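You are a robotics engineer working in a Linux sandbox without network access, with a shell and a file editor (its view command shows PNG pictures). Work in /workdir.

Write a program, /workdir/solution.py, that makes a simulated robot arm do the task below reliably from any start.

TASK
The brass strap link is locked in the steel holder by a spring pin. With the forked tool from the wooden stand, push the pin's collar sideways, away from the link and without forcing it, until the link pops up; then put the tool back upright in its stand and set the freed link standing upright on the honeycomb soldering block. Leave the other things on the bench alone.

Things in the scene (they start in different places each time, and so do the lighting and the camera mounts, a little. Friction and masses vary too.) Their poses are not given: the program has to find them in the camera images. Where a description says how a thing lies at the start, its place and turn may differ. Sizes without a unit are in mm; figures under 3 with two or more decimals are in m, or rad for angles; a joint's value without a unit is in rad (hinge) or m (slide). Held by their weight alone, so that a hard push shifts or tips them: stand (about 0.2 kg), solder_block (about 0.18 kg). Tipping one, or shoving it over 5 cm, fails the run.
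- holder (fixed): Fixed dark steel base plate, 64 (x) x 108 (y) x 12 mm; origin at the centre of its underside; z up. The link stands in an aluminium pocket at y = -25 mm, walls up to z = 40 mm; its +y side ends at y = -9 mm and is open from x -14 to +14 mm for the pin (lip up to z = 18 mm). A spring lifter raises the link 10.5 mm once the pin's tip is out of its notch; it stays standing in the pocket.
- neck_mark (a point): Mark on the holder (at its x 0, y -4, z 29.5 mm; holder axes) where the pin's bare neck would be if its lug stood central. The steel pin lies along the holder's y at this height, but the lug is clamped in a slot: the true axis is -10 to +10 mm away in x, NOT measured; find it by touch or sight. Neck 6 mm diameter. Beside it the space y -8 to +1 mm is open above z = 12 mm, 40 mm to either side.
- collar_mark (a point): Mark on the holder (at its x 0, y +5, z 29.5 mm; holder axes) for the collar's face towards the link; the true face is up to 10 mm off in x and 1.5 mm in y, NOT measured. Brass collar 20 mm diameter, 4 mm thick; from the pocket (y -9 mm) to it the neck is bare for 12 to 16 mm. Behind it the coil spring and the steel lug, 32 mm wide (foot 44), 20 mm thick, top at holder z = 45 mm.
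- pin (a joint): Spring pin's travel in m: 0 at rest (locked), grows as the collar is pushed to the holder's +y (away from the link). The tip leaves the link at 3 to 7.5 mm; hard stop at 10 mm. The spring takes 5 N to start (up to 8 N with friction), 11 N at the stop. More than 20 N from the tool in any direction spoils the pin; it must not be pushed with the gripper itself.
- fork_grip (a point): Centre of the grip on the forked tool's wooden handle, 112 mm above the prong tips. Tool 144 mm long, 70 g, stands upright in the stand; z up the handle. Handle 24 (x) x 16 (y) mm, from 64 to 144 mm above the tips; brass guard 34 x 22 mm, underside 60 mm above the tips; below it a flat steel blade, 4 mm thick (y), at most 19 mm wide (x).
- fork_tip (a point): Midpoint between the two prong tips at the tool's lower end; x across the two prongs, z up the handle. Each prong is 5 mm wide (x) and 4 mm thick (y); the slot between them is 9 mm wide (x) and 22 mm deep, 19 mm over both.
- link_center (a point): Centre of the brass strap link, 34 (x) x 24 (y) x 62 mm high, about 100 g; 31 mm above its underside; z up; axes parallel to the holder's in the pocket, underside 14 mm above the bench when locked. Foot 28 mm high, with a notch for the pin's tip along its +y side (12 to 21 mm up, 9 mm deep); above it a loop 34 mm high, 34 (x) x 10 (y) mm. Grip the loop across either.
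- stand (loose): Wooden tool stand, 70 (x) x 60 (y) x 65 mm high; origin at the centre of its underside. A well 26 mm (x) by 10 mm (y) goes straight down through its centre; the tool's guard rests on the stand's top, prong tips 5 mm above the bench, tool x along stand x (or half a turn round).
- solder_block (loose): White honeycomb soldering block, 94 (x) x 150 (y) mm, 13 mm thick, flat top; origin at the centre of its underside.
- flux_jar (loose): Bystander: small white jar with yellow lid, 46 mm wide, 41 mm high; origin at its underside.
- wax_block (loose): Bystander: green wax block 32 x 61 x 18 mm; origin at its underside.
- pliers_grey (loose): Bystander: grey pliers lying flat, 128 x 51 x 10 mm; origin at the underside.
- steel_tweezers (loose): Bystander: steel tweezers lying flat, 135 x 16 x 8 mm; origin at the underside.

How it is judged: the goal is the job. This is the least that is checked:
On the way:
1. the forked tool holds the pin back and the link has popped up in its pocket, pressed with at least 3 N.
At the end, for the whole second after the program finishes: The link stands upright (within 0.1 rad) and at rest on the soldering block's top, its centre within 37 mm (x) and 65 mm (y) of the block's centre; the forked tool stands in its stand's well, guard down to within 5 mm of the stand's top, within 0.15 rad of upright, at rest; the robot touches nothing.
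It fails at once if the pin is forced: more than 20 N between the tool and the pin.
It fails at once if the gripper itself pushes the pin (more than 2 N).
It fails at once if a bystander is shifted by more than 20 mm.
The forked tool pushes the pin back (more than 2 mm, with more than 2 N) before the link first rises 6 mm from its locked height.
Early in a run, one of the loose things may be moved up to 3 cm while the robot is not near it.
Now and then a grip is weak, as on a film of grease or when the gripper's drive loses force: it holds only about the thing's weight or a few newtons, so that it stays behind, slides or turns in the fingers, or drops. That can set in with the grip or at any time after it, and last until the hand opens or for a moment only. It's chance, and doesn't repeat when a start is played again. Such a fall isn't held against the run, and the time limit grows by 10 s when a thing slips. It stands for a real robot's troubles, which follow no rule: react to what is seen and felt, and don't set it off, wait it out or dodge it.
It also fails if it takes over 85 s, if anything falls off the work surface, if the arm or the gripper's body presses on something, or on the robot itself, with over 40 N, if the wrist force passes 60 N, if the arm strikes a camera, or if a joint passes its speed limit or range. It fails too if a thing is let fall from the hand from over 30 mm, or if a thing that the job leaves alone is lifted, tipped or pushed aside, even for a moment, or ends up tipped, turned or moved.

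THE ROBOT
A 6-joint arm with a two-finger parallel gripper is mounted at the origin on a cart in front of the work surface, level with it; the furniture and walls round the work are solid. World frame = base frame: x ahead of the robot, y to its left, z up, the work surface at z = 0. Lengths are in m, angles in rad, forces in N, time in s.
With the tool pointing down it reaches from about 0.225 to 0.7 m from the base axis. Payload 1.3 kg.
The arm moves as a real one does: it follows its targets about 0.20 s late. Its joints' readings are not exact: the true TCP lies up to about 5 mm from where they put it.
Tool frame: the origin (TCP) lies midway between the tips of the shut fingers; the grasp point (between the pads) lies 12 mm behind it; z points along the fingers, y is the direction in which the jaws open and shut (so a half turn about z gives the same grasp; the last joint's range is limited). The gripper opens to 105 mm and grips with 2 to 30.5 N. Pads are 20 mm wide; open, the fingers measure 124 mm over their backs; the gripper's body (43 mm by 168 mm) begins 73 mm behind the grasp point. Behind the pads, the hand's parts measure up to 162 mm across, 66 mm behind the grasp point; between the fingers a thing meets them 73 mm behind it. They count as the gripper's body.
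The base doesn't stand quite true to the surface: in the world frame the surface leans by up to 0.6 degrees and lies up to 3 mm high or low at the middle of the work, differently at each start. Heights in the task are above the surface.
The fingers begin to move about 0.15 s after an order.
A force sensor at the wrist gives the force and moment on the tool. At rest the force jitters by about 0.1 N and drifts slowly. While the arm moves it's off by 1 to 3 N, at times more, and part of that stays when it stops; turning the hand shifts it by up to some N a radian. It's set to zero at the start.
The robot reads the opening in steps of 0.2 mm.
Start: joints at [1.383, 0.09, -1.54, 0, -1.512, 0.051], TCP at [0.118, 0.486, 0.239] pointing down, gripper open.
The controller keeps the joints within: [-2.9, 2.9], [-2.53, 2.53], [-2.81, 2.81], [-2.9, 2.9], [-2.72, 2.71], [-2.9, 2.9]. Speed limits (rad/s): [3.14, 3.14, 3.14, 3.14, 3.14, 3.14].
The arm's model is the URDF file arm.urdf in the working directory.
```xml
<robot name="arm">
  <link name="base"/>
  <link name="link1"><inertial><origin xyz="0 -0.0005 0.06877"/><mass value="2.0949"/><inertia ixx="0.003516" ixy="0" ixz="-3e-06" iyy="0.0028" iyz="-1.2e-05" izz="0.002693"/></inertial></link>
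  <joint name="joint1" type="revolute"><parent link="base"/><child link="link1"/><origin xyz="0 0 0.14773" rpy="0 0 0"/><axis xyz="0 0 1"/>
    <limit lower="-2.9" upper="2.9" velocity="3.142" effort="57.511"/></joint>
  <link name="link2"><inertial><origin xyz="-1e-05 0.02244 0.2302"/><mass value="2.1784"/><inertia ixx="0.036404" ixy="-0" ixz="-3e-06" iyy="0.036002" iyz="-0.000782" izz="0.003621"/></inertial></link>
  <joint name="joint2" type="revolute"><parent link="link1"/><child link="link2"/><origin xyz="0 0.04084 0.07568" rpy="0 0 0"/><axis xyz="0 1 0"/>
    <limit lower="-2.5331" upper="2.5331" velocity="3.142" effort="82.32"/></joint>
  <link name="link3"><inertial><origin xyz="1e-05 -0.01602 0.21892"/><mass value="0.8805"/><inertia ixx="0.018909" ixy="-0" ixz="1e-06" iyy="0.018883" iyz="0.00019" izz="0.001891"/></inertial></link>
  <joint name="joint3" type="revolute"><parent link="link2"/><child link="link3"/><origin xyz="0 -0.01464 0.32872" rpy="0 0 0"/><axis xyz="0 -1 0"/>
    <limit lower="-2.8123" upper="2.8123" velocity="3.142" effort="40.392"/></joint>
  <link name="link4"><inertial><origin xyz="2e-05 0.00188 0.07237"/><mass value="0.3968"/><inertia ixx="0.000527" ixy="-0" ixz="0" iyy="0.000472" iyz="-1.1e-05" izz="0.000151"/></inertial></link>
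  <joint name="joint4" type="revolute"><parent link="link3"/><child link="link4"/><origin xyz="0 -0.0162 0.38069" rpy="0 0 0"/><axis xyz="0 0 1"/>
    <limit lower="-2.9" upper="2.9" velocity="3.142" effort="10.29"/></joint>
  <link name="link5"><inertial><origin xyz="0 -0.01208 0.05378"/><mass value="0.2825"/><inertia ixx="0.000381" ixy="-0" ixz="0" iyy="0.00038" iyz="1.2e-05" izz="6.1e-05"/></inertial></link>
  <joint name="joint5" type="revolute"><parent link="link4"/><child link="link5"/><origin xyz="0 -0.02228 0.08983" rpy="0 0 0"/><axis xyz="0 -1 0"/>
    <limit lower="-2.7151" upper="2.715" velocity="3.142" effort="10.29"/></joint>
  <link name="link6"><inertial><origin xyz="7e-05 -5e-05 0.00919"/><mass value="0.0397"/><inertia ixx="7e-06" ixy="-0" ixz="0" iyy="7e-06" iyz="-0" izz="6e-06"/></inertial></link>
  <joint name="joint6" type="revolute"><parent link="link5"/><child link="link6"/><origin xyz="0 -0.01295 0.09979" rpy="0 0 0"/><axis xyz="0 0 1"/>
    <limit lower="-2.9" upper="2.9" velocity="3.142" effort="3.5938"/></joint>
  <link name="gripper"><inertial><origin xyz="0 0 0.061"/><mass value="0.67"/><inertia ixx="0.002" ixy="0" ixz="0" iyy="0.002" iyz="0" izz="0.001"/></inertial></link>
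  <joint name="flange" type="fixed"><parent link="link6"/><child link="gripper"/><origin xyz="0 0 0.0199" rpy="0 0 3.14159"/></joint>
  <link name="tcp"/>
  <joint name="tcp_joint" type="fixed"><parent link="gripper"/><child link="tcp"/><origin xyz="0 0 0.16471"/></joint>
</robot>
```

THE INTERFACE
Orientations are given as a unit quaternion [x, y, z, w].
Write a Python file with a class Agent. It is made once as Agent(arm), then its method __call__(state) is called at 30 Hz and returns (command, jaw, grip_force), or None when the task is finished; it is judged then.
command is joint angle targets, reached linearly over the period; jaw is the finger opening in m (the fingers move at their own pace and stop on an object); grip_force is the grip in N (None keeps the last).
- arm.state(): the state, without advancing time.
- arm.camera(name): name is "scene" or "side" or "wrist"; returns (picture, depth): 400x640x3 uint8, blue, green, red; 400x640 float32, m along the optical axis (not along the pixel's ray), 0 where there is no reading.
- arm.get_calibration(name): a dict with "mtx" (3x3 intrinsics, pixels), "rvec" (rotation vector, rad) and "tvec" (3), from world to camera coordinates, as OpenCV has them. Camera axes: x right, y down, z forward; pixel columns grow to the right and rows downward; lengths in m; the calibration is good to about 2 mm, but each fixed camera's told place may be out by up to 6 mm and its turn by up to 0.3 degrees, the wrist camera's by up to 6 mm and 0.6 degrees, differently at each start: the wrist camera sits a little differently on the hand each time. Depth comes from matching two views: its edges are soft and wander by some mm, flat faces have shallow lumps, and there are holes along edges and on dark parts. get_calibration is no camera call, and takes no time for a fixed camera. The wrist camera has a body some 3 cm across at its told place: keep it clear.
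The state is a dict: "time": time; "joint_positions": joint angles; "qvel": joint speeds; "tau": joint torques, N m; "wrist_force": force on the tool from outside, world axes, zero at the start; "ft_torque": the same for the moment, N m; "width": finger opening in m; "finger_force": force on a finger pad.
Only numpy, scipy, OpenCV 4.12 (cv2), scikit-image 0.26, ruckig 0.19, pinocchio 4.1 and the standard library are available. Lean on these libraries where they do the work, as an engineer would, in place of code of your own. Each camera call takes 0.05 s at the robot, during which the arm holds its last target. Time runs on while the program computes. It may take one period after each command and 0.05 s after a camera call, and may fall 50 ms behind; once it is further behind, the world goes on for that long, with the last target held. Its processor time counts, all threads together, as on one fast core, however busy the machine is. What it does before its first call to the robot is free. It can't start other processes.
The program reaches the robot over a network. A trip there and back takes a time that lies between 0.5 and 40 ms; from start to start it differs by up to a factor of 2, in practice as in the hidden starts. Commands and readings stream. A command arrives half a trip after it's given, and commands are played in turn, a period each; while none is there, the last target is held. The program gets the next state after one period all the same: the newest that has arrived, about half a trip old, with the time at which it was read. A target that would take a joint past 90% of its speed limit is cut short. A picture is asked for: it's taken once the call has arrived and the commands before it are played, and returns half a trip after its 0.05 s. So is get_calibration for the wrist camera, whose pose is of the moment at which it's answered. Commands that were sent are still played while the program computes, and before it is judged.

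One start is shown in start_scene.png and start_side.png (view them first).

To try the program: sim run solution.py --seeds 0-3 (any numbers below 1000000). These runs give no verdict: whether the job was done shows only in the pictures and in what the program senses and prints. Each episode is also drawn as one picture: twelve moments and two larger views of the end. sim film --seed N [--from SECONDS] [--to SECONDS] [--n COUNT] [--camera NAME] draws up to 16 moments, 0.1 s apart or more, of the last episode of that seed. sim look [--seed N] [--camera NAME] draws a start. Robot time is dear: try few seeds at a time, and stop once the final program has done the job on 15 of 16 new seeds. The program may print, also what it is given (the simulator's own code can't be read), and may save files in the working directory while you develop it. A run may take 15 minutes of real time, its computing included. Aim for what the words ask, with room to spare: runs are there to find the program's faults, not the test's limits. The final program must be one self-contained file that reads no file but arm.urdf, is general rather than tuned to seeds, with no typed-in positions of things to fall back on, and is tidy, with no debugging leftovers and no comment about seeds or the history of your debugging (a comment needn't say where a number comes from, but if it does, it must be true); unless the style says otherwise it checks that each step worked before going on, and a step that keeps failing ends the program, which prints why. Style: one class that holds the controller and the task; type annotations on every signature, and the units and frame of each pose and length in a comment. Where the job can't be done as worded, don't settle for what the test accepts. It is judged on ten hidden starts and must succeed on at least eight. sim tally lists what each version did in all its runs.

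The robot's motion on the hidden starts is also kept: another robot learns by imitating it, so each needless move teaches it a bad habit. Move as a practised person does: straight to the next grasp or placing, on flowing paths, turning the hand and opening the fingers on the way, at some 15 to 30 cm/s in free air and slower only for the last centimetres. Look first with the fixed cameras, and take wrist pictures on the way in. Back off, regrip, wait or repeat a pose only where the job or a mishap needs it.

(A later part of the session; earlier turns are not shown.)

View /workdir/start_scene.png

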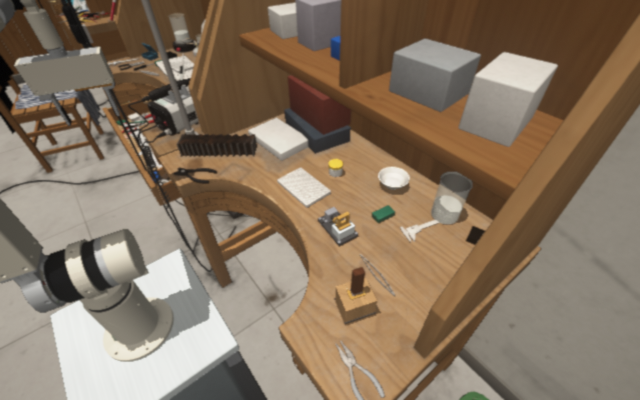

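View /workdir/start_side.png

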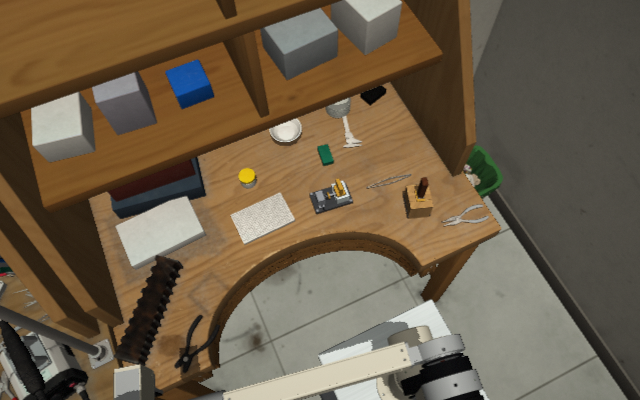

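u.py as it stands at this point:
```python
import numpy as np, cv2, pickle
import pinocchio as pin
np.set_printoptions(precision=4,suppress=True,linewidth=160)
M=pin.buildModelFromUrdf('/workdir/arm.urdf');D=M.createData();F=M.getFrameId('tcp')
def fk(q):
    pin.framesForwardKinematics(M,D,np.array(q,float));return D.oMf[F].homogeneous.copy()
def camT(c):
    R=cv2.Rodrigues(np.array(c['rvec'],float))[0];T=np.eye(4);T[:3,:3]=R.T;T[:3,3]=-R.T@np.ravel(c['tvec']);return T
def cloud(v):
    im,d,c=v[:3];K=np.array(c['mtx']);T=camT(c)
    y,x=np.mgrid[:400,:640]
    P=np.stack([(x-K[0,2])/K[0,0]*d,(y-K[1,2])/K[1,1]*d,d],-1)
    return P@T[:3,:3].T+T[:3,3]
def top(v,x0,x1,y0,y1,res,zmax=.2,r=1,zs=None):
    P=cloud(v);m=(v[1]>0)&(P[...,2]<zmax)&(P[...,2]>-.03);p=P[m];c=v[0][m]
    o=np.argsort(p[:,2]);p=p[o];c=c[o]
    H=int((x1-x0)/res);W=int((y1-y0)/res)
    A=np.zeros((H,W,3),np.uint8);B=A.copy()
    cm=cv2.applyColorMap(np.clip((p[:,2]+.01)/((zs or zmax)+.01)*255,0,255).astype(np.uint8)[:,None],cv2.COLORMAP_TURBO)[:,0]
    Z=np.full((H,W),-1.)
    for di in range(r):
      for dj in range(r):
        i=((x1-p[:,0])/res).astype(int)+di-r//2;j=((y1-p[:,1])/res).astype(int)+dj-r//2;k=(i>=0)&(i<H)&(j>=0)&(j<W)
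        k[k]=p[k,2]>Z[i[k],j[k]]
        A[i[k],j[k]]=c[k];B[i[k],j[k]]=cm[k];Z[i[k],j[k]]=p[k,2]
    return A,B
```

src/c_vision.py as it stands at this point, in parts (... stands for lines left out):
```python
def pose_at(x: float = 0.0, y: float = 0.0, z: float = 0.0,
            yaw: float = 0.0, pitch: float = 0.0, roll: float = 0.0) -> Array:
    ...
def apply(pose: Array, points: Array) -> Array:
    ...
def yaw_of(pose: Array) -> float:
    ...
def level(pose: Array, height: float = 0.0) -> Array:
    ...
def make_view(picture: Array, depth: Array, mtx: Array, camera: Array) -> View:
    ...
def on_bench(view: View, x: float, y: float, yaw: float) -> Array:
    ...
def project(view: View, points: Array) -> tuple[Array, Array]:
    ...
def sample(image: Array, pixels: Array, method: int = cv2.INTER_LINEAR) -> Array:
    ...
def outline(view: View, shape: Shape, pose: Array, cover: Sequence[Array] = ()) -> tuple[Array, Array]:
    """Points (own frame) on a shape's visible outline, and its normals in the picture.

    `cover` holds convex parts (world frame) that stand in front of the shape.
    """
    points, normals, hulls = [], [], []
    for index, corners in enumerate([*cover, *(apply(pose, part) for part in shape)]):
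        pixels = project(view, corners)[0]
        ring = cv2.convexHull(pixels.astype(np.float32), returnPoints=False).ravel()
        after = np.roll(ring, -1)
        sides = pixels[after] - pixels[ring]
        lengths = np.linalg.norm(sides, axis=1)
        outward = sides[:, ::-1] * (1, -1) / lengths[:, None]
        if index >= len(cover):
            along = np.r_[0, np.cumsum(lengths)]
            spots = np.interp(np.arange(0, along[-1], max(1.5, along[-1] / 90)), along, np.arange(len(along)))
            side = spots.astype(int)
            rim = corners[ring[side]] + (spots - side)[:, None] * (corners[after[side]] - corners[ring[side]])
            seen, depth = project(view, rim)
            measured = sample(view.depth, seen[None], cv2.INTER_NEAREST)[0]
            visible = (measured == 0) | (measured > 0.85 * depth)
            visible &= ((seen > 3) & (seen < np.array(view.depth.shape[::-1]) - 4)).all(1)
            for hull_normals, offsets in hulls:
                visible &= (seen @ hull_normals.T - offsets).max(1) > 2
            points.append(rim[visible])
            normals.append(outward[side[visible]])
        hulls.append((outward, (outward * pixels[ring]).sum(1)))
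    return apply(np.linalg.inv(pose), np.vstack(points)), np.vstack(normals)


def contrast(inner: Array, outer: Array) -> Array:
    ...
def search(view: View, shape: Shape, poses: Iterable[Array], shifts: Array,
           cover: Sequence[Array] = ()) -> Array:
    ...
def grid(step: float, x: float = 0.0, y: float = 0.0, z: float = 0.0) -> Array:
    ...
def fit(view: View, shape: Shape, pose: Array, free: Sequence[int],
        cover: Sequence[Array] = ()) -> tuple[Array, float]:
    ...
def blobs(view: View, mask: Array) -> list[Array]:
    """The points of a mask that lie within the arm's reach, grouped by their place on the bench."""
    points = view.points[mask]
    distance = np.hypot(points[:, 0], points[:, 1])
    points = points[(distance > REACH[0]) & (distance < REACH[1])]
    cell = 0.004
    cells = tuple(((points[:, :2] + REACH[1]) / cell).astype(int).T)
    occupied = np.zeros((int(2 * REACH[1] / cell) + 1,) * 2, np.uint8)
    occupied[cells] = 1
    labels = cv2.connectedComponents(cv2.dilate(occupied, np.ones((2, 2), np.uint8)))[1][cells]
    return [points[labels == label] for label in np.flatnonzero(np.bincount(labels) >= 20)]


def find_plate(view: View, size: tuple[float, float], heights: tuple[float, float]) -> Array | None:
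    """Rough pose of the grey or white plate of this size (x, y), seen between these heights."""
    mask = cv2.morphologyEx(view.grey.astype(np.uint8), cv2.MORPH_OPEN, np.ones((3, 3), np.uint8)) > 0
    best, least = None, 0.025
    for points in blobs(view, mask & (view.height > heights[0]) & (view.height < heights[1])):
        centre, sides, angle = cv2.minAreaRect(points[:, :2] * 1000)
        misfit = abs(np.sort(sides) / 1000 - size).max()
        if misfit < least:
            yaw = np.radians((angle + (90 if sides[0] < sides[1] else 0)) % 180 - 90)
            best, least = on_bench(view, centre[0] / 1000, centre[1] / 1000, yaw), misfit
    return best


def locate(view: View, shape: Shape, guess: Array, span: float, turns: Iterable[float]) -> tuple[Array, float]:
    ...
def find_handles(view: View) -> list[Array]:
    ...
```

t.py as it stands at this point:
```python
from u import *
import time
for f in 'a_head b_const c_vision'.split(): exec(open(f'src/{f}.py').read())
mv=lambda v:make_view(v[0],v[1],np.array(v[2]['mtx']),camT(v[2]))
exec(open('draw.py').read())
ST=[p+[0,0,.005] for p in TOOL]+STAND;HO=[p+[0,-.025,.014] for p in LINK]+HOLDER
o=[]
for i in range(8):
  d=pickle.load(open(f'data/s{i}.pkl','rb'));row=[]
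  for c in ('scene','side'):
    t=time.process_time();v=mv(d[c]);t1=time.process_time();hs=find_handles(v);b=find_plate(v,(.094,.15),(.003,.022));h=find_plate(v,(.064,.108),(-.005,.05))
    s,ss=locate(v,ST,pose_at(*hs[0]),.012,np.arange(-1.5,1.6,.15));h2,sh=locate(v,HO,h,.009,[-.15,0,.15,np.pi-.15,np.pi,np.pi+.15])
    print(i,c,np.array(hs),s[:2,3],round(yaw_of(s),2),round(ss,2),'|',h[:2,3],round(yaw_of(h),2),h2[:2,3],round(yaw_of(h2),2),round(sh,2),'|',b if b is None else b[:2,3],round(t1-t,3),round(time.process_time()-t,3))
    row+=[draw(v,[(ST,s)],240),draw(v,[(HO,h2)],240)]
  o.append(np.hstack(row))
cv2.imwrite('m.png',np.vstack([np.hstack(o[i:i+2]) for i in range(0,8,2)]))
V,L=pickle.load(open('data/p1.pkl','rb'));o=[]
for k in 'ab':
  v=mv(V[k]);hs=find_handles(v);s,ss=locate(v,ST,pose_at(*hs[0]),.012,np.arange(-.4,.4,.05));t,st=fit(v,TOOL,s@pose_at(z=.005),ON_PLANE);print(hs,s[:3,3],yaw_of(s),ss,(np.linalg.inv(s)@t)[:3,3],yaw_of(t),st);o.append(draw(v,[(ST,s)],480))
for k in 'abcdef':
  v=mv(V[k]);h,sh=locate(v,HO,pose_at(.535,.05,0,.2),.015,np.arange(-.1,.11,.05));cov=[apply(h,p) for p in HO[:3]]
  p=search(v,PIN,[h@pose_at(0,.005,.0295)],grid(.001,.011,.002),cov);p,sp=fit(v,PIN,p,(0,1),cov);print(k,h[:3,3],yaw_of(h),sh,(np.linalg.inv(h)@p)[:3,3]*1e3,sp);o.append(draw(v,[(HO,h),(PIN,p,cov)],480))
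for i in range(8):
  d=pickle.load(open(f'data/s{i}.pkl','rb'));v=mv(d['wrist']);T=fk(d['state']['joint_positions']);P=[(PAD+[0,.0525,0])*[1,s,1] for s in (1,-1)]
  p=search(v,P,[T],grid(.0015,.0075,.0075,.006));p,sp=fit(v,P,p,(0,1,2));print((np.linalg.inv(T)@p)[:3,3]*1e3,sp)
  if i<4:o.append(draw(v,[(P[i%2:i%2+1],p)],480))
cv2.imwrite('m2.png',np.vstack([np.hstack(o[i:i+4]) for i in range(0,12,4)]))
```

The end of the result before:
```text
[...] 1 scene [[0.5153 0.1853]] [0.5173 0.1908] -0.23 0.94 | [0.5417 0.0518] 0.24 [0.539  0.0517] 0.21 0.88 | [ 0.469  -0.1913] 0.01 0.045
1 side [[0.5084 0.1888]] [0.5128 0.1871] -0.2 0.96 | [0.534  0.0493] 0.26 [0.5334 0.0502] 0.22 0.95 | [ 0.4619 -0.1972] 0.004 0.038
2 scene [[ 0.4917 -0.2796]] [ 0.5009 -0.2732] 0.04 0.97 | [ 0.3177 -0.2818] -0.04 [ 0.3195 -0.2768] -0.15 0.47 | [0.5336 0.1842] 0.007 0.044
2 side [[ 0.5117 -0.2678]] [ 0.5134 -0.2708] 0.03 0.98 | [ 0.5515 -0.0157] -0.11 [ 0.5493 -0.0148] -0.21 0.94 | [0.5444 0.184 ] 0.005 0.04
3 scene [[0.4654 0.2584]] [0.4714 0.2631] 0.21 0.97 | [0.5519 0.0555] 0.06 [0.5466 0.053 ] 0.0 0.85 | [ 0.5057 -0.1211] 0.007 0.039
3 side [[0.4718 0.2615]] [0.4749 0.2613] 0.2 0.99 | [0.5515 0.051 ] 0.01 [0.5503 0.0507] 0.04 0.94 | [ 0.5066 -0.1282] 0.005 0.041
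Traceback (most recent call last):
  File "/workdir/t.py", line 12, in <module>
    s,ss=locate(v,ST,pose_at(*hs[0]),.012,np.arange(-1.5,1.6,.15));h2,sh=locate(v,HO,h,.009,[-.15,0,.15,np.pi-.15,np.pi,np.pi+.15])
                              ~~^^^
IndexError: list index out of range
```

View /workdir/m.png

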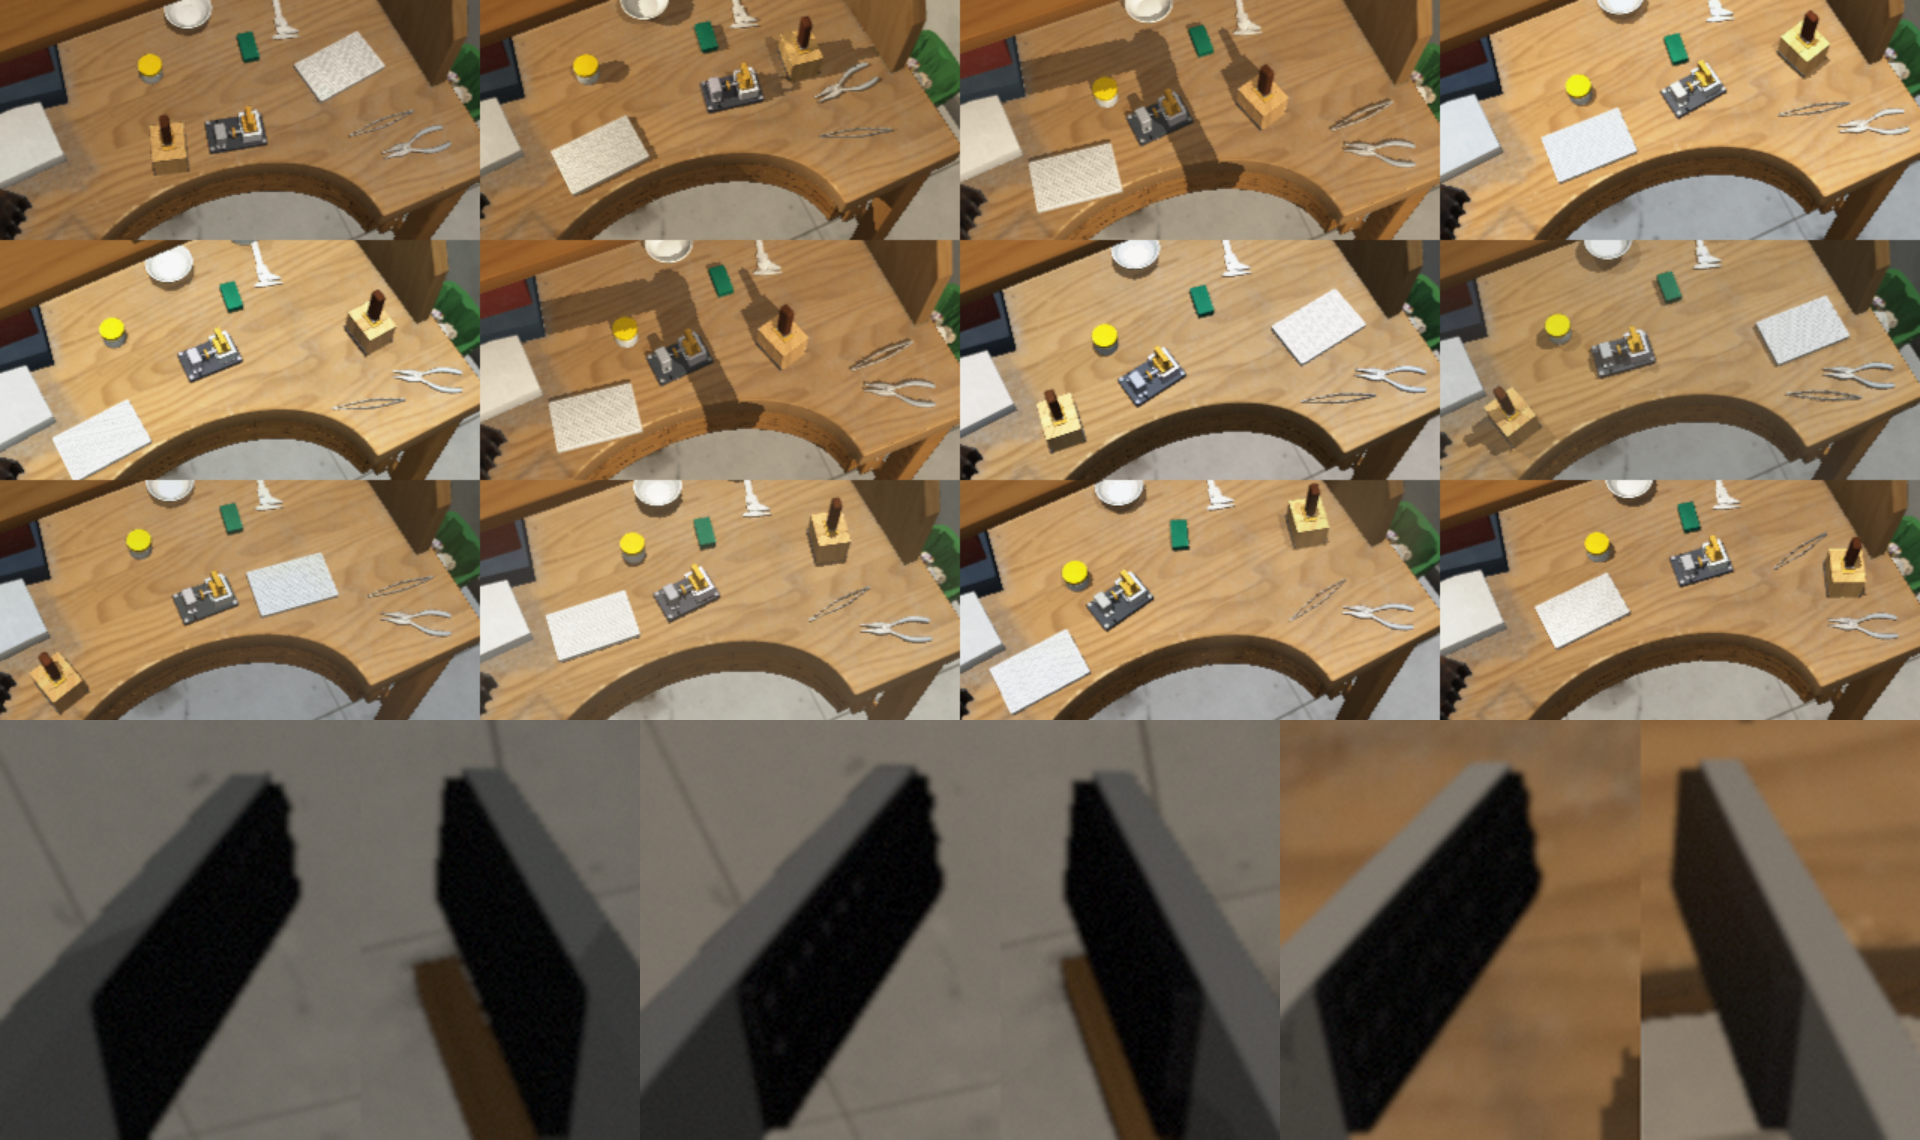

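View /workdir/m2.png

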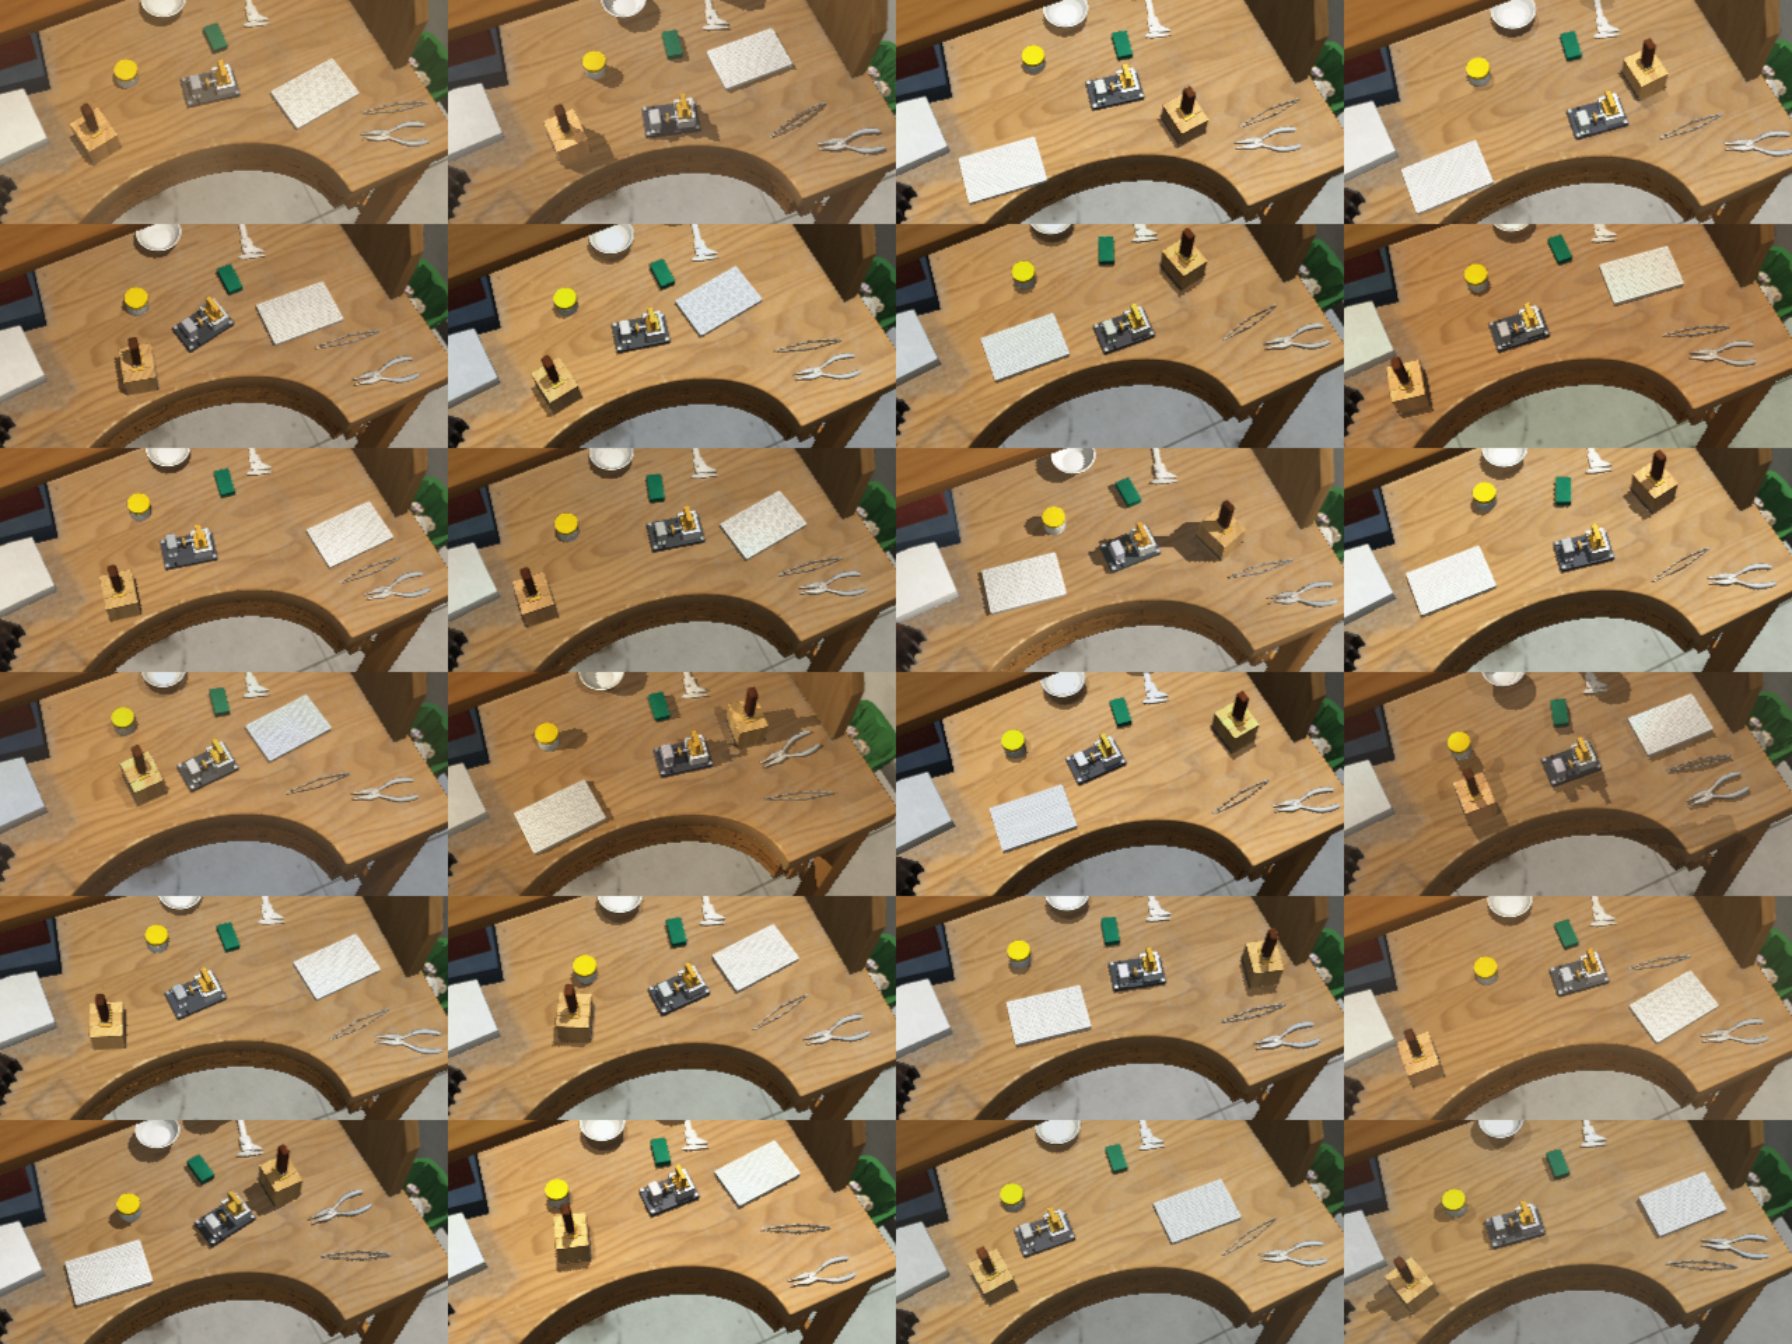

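```bash
cd /workdir; python - <<'E'
s=open('src/c_vision.py').read()
a=s.index('def find_plate')
s=s[:a]+'''def plates(view: View, size: tuple[float, float], heights: tuple[float, float]) -> list[Array]:
    """Rough poses of grey or white plates of about this size (x, y) between these heights, best first."""
    mask = cv2.morphologyEx(view.grey.astype(np.uint8), cv2.MORPH_OPEN, np.ones((3, 3), np.uint8)) > 0
    found = []
    for points in blobs(view, mask & (view.height > heights[0]) & (view.height < heights[1])):
        centre, sides, angle = cv2.minAreaRect(points[:, :2] * 1000)
        misfit = abs(np.sort(sides) / 1000 - size).max()
        if misfit < 0.035:
            yaw = np.radians((angle + (90 if sides[0] < sides[1] else 0)) % 180 - 90)
            found.append((misfit, on_bench(view, centre[0] / 1000, centre[1] / 1000, yaw)))
    return [pose for _, pose in sorted(found, key=lambda entry: entry[0])]


def posts(view: View) -> list[Array]:
    """Rough poses of slim things that stand as high as the tool's handle does in its stand."""
    tall = blobs(view, (view.height > 0.085) & (view.height < 0.16))
    return [pose_at(*np.median(points[:, :2], axis=0)) for points in tall
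            if points[:, :2].std(0).max() < 0.016]


def locate(view: View, shape: Shape, guess: Array, span: float, turns: Iterable[float],
           cover: Sequence[Array] = ()) -> tuple[Array, float]:
    """Pose and edge support of a thing on the bench within `span` of a guess, turned by one of `turns`."""
    pixel = np.linalg.norm(guess[:3, 3] - view.camera[:3, 3]) / view.mtx[0, 0]  # its size on the bench
    poses = [on_bench(view, *guess[:2, 3], yaw_of(guess) + turn) for turn in turns]
    pose = search(view, shape, poses, grid(min(3 * pixel, 0.003), span, span), cover)
    return fit(view, shape, pose, ON_PLANE, cover)

'''
s=s.replace('np.ones((2, 2), np.uint8)','np.ones((3, 3), np.uint8)')
open('src/c_vision.py','w').write(s)
s=open('t.py').read()
s=s.replace("hs=find_handles(v);b=find_plate(v,(.094,.15),(.003,.022));h=find_plate(v,(.064,.108),(-.005,.05))","hs=posts(v);b=plates(v,(.094,.15),(.003,.022));h=plates(v,(.064,.108),(.004,.05))")
s=s.replace("    s,ss=locate(v,ST,pose_at(*hs[0]),.012,np.arange(-1.5,1.6,.15));h2,sh=locate(v,HO,h,.009,[-.15,0,.15,np.pi-.15,np.pi,np.pi+.15])","    B=lambda l:max(l,key=lambda e:e[1],default=(pose_at(.5),0));s,ss=B([locate(v,ST,g,.015,np.arange(-1.5,1.6,.15)) for g in hs]);h2,sh=B([locate(v,HO,g,.012,[-.15,0,.15,np.pi-.15,np.pi,np.pi+.15]) for g in h])")
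s=s.replace("np.array(hs),s[:2","len(hs),s[:2").replace("h[:2,3],round(yaw_of(h),2),h2","len(h),h2").replace("b if b is None else b[:2,3]","[x[:2,3] for x in b]").replace("hs=find_handles(v);s,ss=locate(v,ST,pose_at(*hs[0])","hs=len(posts(v));s,ss=locate(v,ST,pose_at(.513,.187)")
open('t.py','w').write(s)
E
OMP_NUM_THREADS=1 python t.py
```

View /workdir/m2.png

```text
0 scene 1 [ 0.4851 -0.3212] -0.24 0.98 | 1 [ 0.508  -0.0647] -0.26 0.91 | [array([0.5306, 0.1612])] 0.012 0.063
0 side 2 [ 0.4905 -0.3156] -0.26 0.96 | 3 [ 0.5116 -0.0561] -0.25 0.94 | [array([0.5335, 0.1692])] 0.007 0.096
Traceback (most recent call last):
  File "/workdir/t.py", line 12, in <module>
    B=lambda l:max(l,key=lambda e:e[1],default=(pose_at(.5),0));s,ss=B([locate(v,ST,g,.015,np.arange(-1.5,1.6,.15)) for g in hs]);h2,sh=B([locate(v,HO,g,.012,[-.15,0,.15,np.pi-.15,np.pi,np.pi+.15]) for g in h])
                                                                                                                                           ~~~~~~^^^^^^^^^^^^^^^^^^^^^^^^^^^^^^^^^^^^^^^^^^^^^^^^^^^^
  File "<string>", line 198, in locate
  File "<string>", line 136, in fit
  File "<string>", line 83, in outline
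IndexError: index 6 is out of bounds for axis 0 with size 6
```

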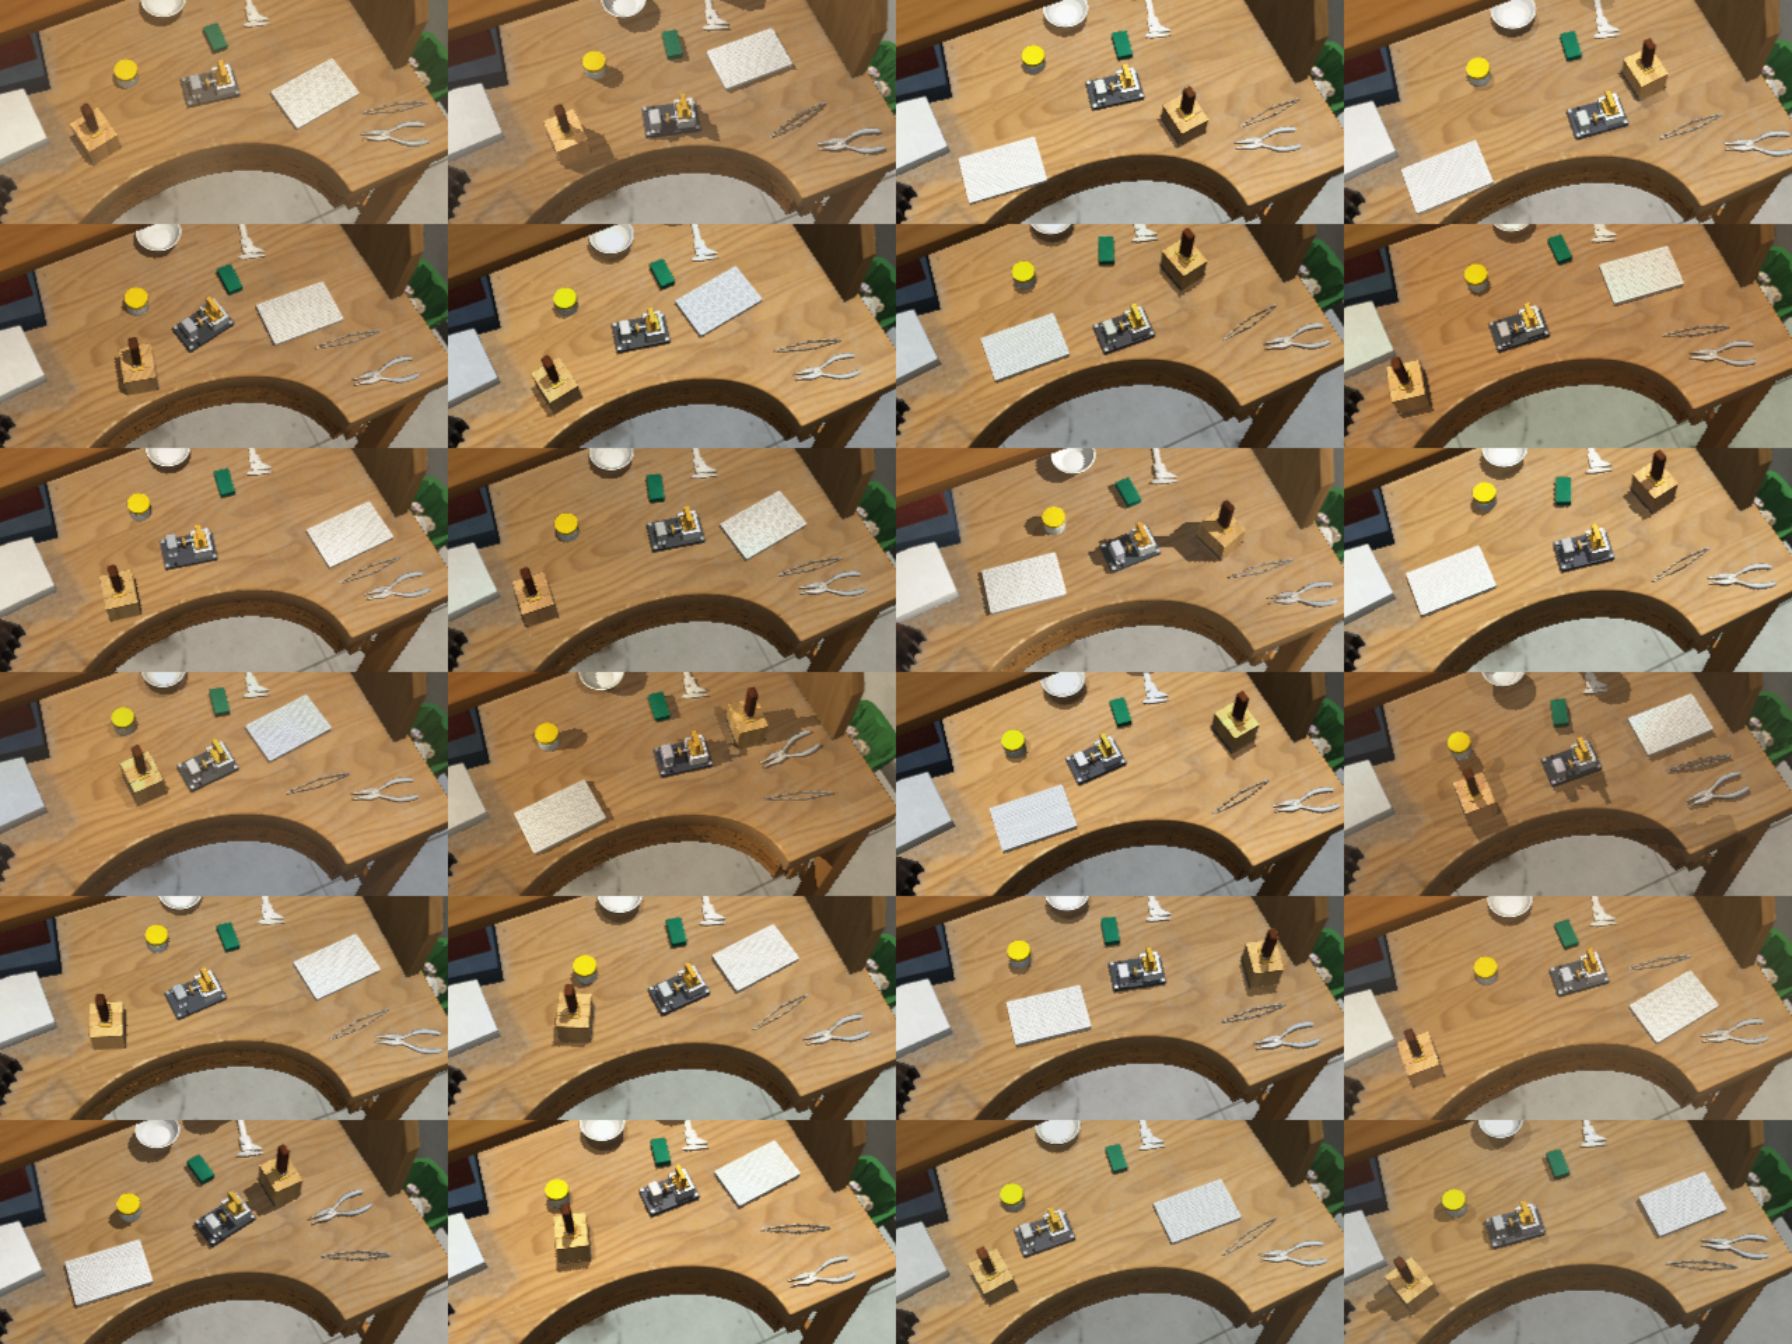

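```bash
cd /workdir; python - <<'E'
s=open('src/c_vision.py').read()
s=s.replace("""            spots = np.interp(np.arange(0, along[-1], max(1.5, along[-1] / 90)), along, np.arange(len(along)))
""","""            marks = np.linspace(0, along[-1], min(90, 1 + int(along[-1] / 1.5)), endpoint=False)
            spots = np.interp(marks, along, np.arange(len(along)))
""")
open('src/c_vision.py','w').write(s)
E
rm -f m.png m2.png; OMP_NUM_THREADS=1 python t.py
```

View /workdir/m2.png

```text
0 scene 1 [ 0.4851 -0.3212] -0.25 0.98 | 1 [ 0.508  -0.0646] -0.26 0.92 | [array([0.5306, 0.1612])] 0.01 0.058
0 side 2 [ 0.4905 -0.3155] -0.26 0.97 | 3 [ 0.5117 -0.056 ] -0.25 0.95 | [array([0.5335, 0.1692])] 0.007 0.093
1 scene 1 [0.5175 0.1909] -0.24 0.95 | 3 [0.5389 0.0519] 0.21 0.89 | [array([ 0.469 , -0.1913]), array([0.5259, 0.0384])] 0.007 0.068
1 side 1 [0.5129 0.1871] -0.2 0.98 | 2 [0.5332 0.051 ] 0.22 0.94 | [array([ 0.4619, -0.1972])] 0.004 0.056
2 scene 1 [ 0.5009 -0.2733] 0.04 0.97 | 3 [ 0.537  -0.0183] -0.22 0.9 | [array([0.5336, 0.1842])] 0.006 0.069
2 side 1 [ 0.5133 -0.2707] 0.02 0.99 | 3 [ 0.5493 -0.0146] -0.21 0.96 | [array([0.5444, 0.184 ])] 0.005 0.066
3 scene 1 [0.4713 0.2632] 0.22 0.96 | 3 [0.5466 0.0529] -0.0 0.85 | [array([ 0.5057, -0.1211])] 0.007 0.07
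3 side 1 [0.4749 0.2613] 0.19 1.0 | 2 [0.5502 0.0507] 0.04 0.95 | [array([ 0.5066, -0.1282])] 0.004 0.053
4 scene 1 [0.5208 0.1746] -0.16 0.97 | 3 [0.5509 0.0114] -0.23 0.92 | [array([ 0.5098, -0.1613])] 0.005 0.066
4 side 1 [0.5262 0.1753] -0.15 0.98 | 3 [0.5567 0.0113] -0.21 0.96 | [array([ 0.5132, -0.1665])] 0.004 0.063
5 scene 1 [ 0.4805 -0.3043] 0.01 1.0 | 2 [0.5168 0.0179] -0.14 0.91 | [] 0.006 0.063
5 side 1 [ 0.4792 -0.3019] -0.01 0.99 | 1 [0.5158 0.0221] -0.1 0.93 | [] 0.004 0.047
6 scene 1 [ 0.4359 -0.2668] 0.2 0.95 | 3 [0.4918 0.0016] -0.06 0.92 | [array([0.4791, 0.2617])] 0.009 0.077
6 side 1 [ 0.4379 -0.2651] 0.18 0.99 | 2 [0.4948 0.0034] -0.07 0.98 | [array([0.4812, 0.2625])] 0.004 0.06
7 scene 1 [0.4855 0.1703] -0.24 0.99 | 2 [0.4743 0.0031] -0.16 0.83 | [array([ 0.4514, -0.1661])] 0.007 0.061
7 side 1 [0.4847 0.1729] -0.21 0.99 | 2 [0.4743 0.0076] -0.13 0.95 | [array([ 0.4502, -0.1666])] 0.004 0.058
3 [ 0.5105  0.188  -0.0076] -0.1900929610082579 0.9494163424124513 [-0.0003 -0.      0.005 ] -0.17195991009175526 0.9530201342281879
2 [ 0.5088  0.1893 -0.0073] -0.19095591192484243 0.9322709163346613 [-0.0002 -0.0001  0.005 ] -0.17514657681923912 0.9727891156462585
a [ 0.533   0.05   -0.0055] 0.24194083537939276 0.8344155844155844 [-3.321   4.9952 29.5   ] 0.8857142857142857
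b [ 0.5318  0.0516 -0.0059] 0.2473177475732524 0.8085808580858086 [-3.2955  4.7173 29.5   ] 0.835820895522388
c [ 0.5296  0.0552 -0.0082] 0.246240358322025 0.8651026392961877 [-3.398   4.5567 29.5   ] 0.7333333333333333
d [ 0.5288  0.0546 -0.0071] 0.24263106989495586 0.8694267515923567 [-3.3465  4.4267 29.5   ] 0.8846153846153846
e [ 0.5282  0.0553 -0.0055] 0.24267300739162959 0.8724035608308606 [-4.1903  4.4288 29.5   ] 0.7078651685393258
f [ 0.5304  0.0555 -0.0041] 0.2487632129580665 0.8322784810126582 [-3.4742  4.3354 29.5   ] 0.855072463768116
[-1.9263  3.5911 -6.9091] 0.5595238095238095
[-2.1019 -3.1371 -4.7179] 0.5402298850574713
[-3.9132  1.5849  0.2796] 0.6055555555555555
[ 1.039   1.3807 -6.6758] 0.4888888888888889
[ 2.4805  1.8672 -0.3818] 0.5
[ 5.7489  3.1196 -2.0853] 0.5444444444444444
[ 0.8102  2.9648 -5.7075] 0.5388888888888889
[ 1.2122  0.0899 -6.2502] 0.5055555555555555
```

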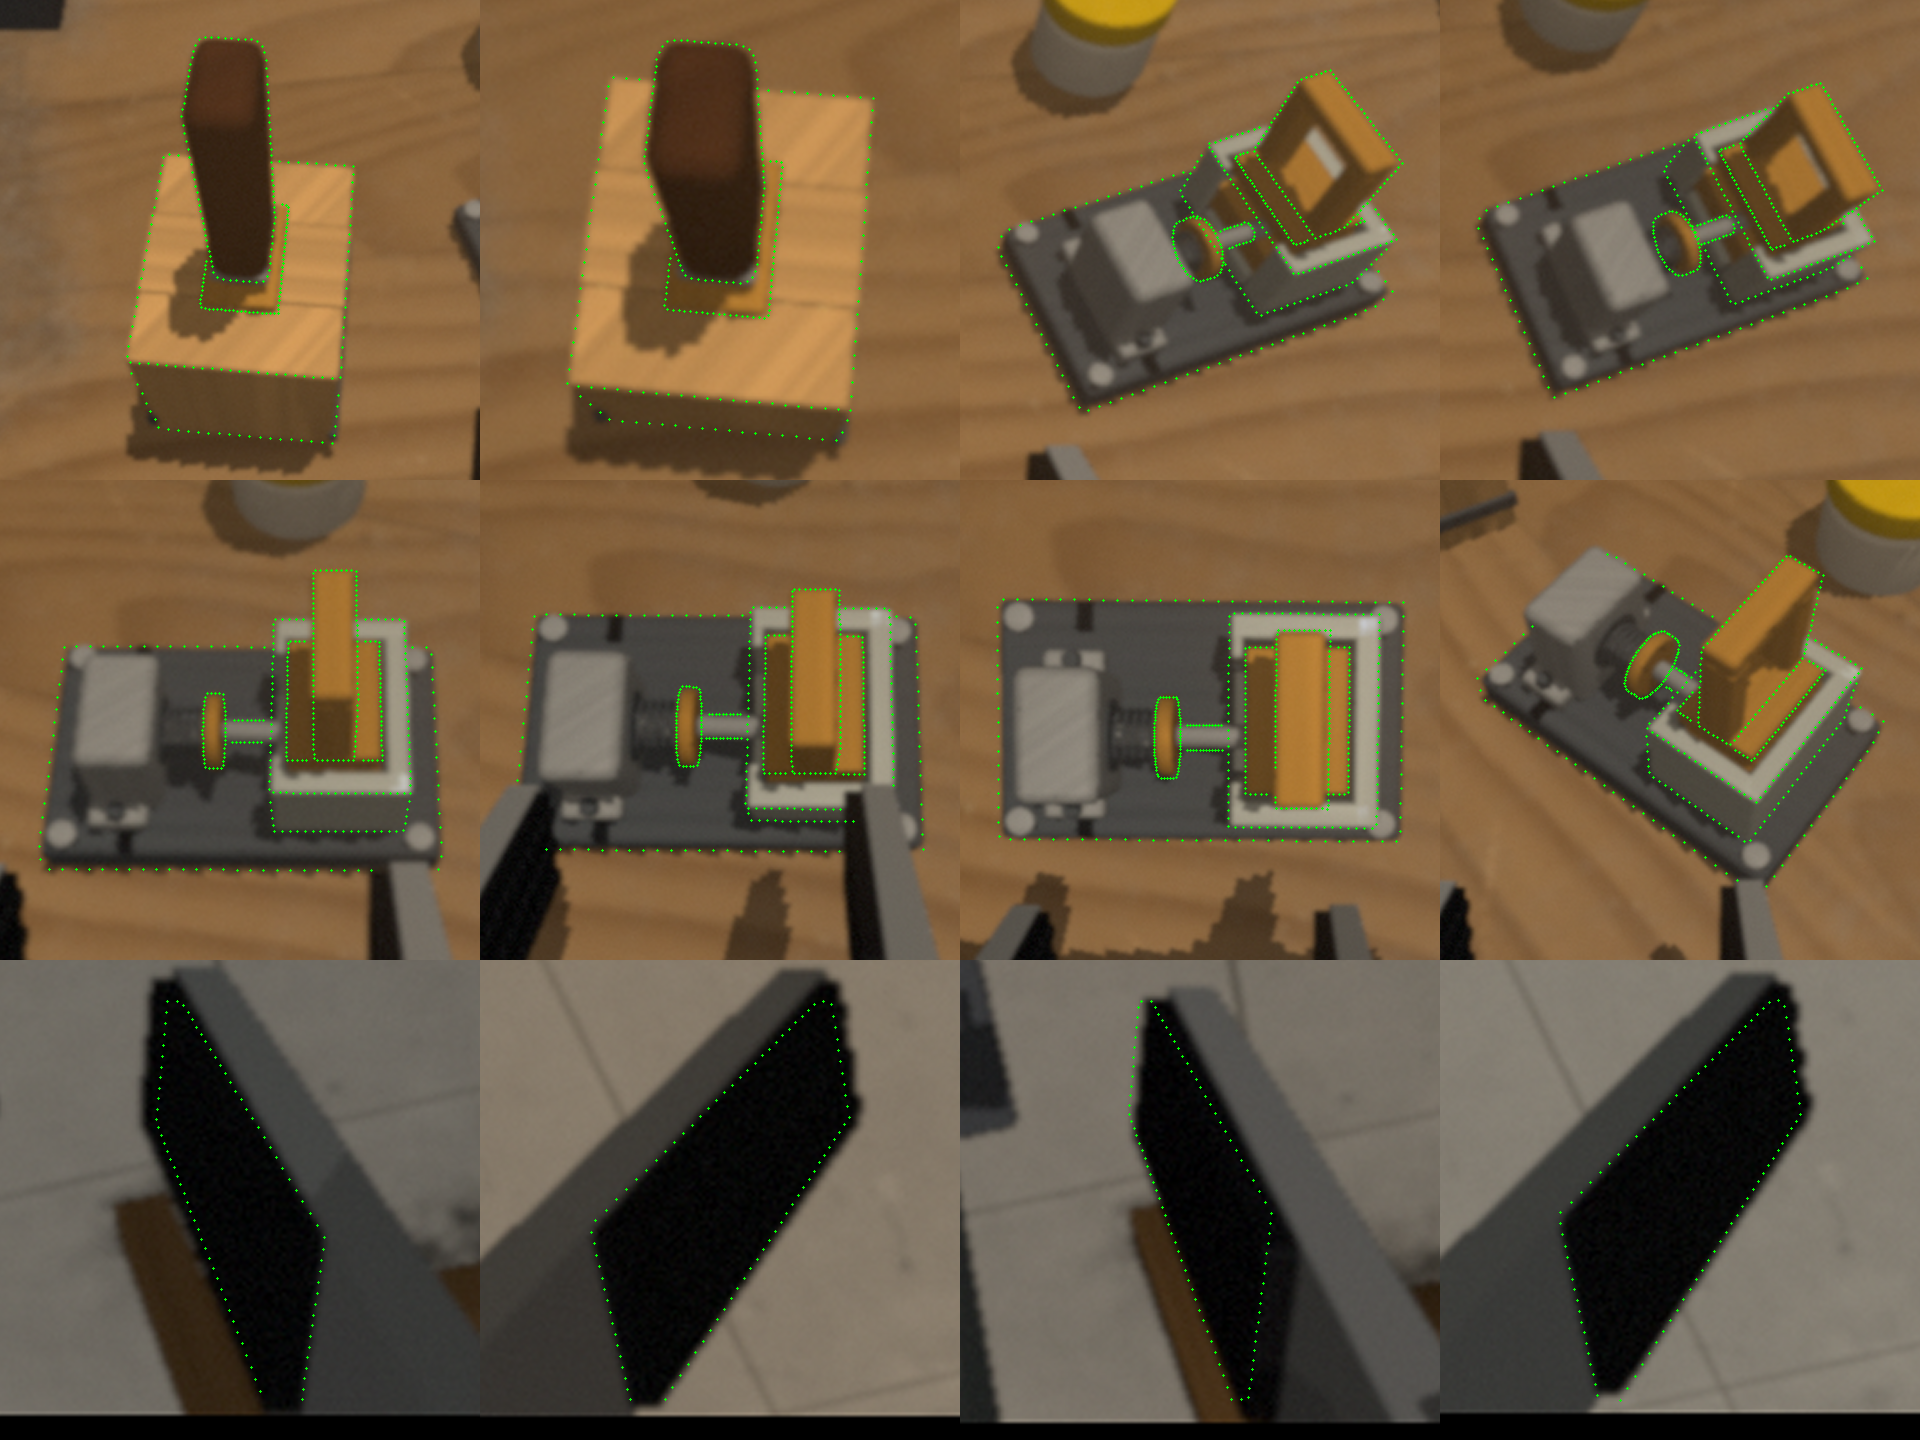

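```bash
cd /workdir; cat > t2.py <<'E'
from u import *
for f in 'a_head b_const c_vision'.split(): exec(open(f'src/{f}.py').read())
mv=lambda v:make_view(v[0],v[1],np.array(v[2]['mtx']),camT(v[2]))
exec(open('draw.py').read())
from scipy.optimize import least_squares
Ds=[pickle.load(open(f'data/s{i}.pkl','rb')) for i in range(8)];Vs=[(mv(d['wrist']),fk(d['state']['joint_positions'])) for d in Ds]
def pad(a): return np.vstack([box(a[0],(0,a[2]),(a[3],a[3])),box(a[1],(0,a[5]),(a[4],a[4]))])
C=[]
for v,T in Vs:
    m=(v.picture.max(2)<32).astype(np.uint8);m[:255]=0;m[:,500:]=0;m[:,200:400]=0
    cs=sorted(cv2.findContours(m,cv2.RETR_EXTERNAL,cv2.CHAIN_APPROX_NONE)[0],key=cv2.contourArea)[-2:];C.append(sorted([c[::4,0].astype(float) for c in cs],key=lambda c:-c[:,0].mean()))
def res(x):
    r=[]
    for i,(v,T) in enumerate(Vs):
        for s,c in zip((1,-1),C[i]):
            h=cv2.convexHull(project(v,apply(T@pose_at(*x[6+3*i:9+3*i]/1e3),(pad(x)+[0,.0525,0])*[1,s,1]))[0].astype(np.float32))
            r+=[cv2.pointPolygonTest(h,tuple(p),True)-.6 for p in c]
    return np.r_[r,.05*x[6:]]
from scipy.optimize import approx_fprime
s=least_squares(res,np.r_[9,10,2,-1,-40,2,np.zeros(24)],jac=lambda x:approx_fprime(x,res,.02),loss='soft_l1');print(s.x[:6],s.x[6:].reshape(-1,3),np.median(abs(s.fun)))
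for v,T in Vs:
  P=[(pad(s.x)+[0,.0525,0])*[1,k,1] for k in (1,-1)]
  p=search(v,P,[T],grid(.0015,.0075,.0075,.006));p,sp=fit(v,P,p,(0,1,2));print((np.linalg.inv(T)@p)[:3,3]*1e3,sp)
E
OMP_NUM_THREADS=1 python t2.py
```

```text
[  8.7167   8.8465   2.6213  -2.5656 -45.3477   2.7426] [[-2.8837  3.2322 -1.4937]
 [-2.2947 -2.7971 -0.4723]
 [-4.0436  1.9714  1.1018]
 [ 0.7669  1.5028 -1.9623]
 [ 1.1402  1.4451  5.0735]
 [ 4.6652  2.6859  3.1981]
 [ 0.4038  3.1939 -4.1166]
 [ 0.2308 -0.2292 -1.2302]] 0.4717761264272723
[-2.9653  3.3036 -1.3863] 0.9408284023668639
[-2.2778 -2.6458 -0.442 ] 0.9888888888888889
[-3.9233  2.0261  1.6421] 0.9595375722543352
[ 0.6127  1.5404 -1.8704] 0.9833333333333333
[0.9341 1.4918 5.229 ] 0.9611111111111111
[4.4306 2.6609 3.6675] 0.9777777777777777
[ 0.1654  3.1948 -3.7381] 0.9885057471264368
[-0.1697 -0.277  -0.703 ] 0.9888888888888889
```

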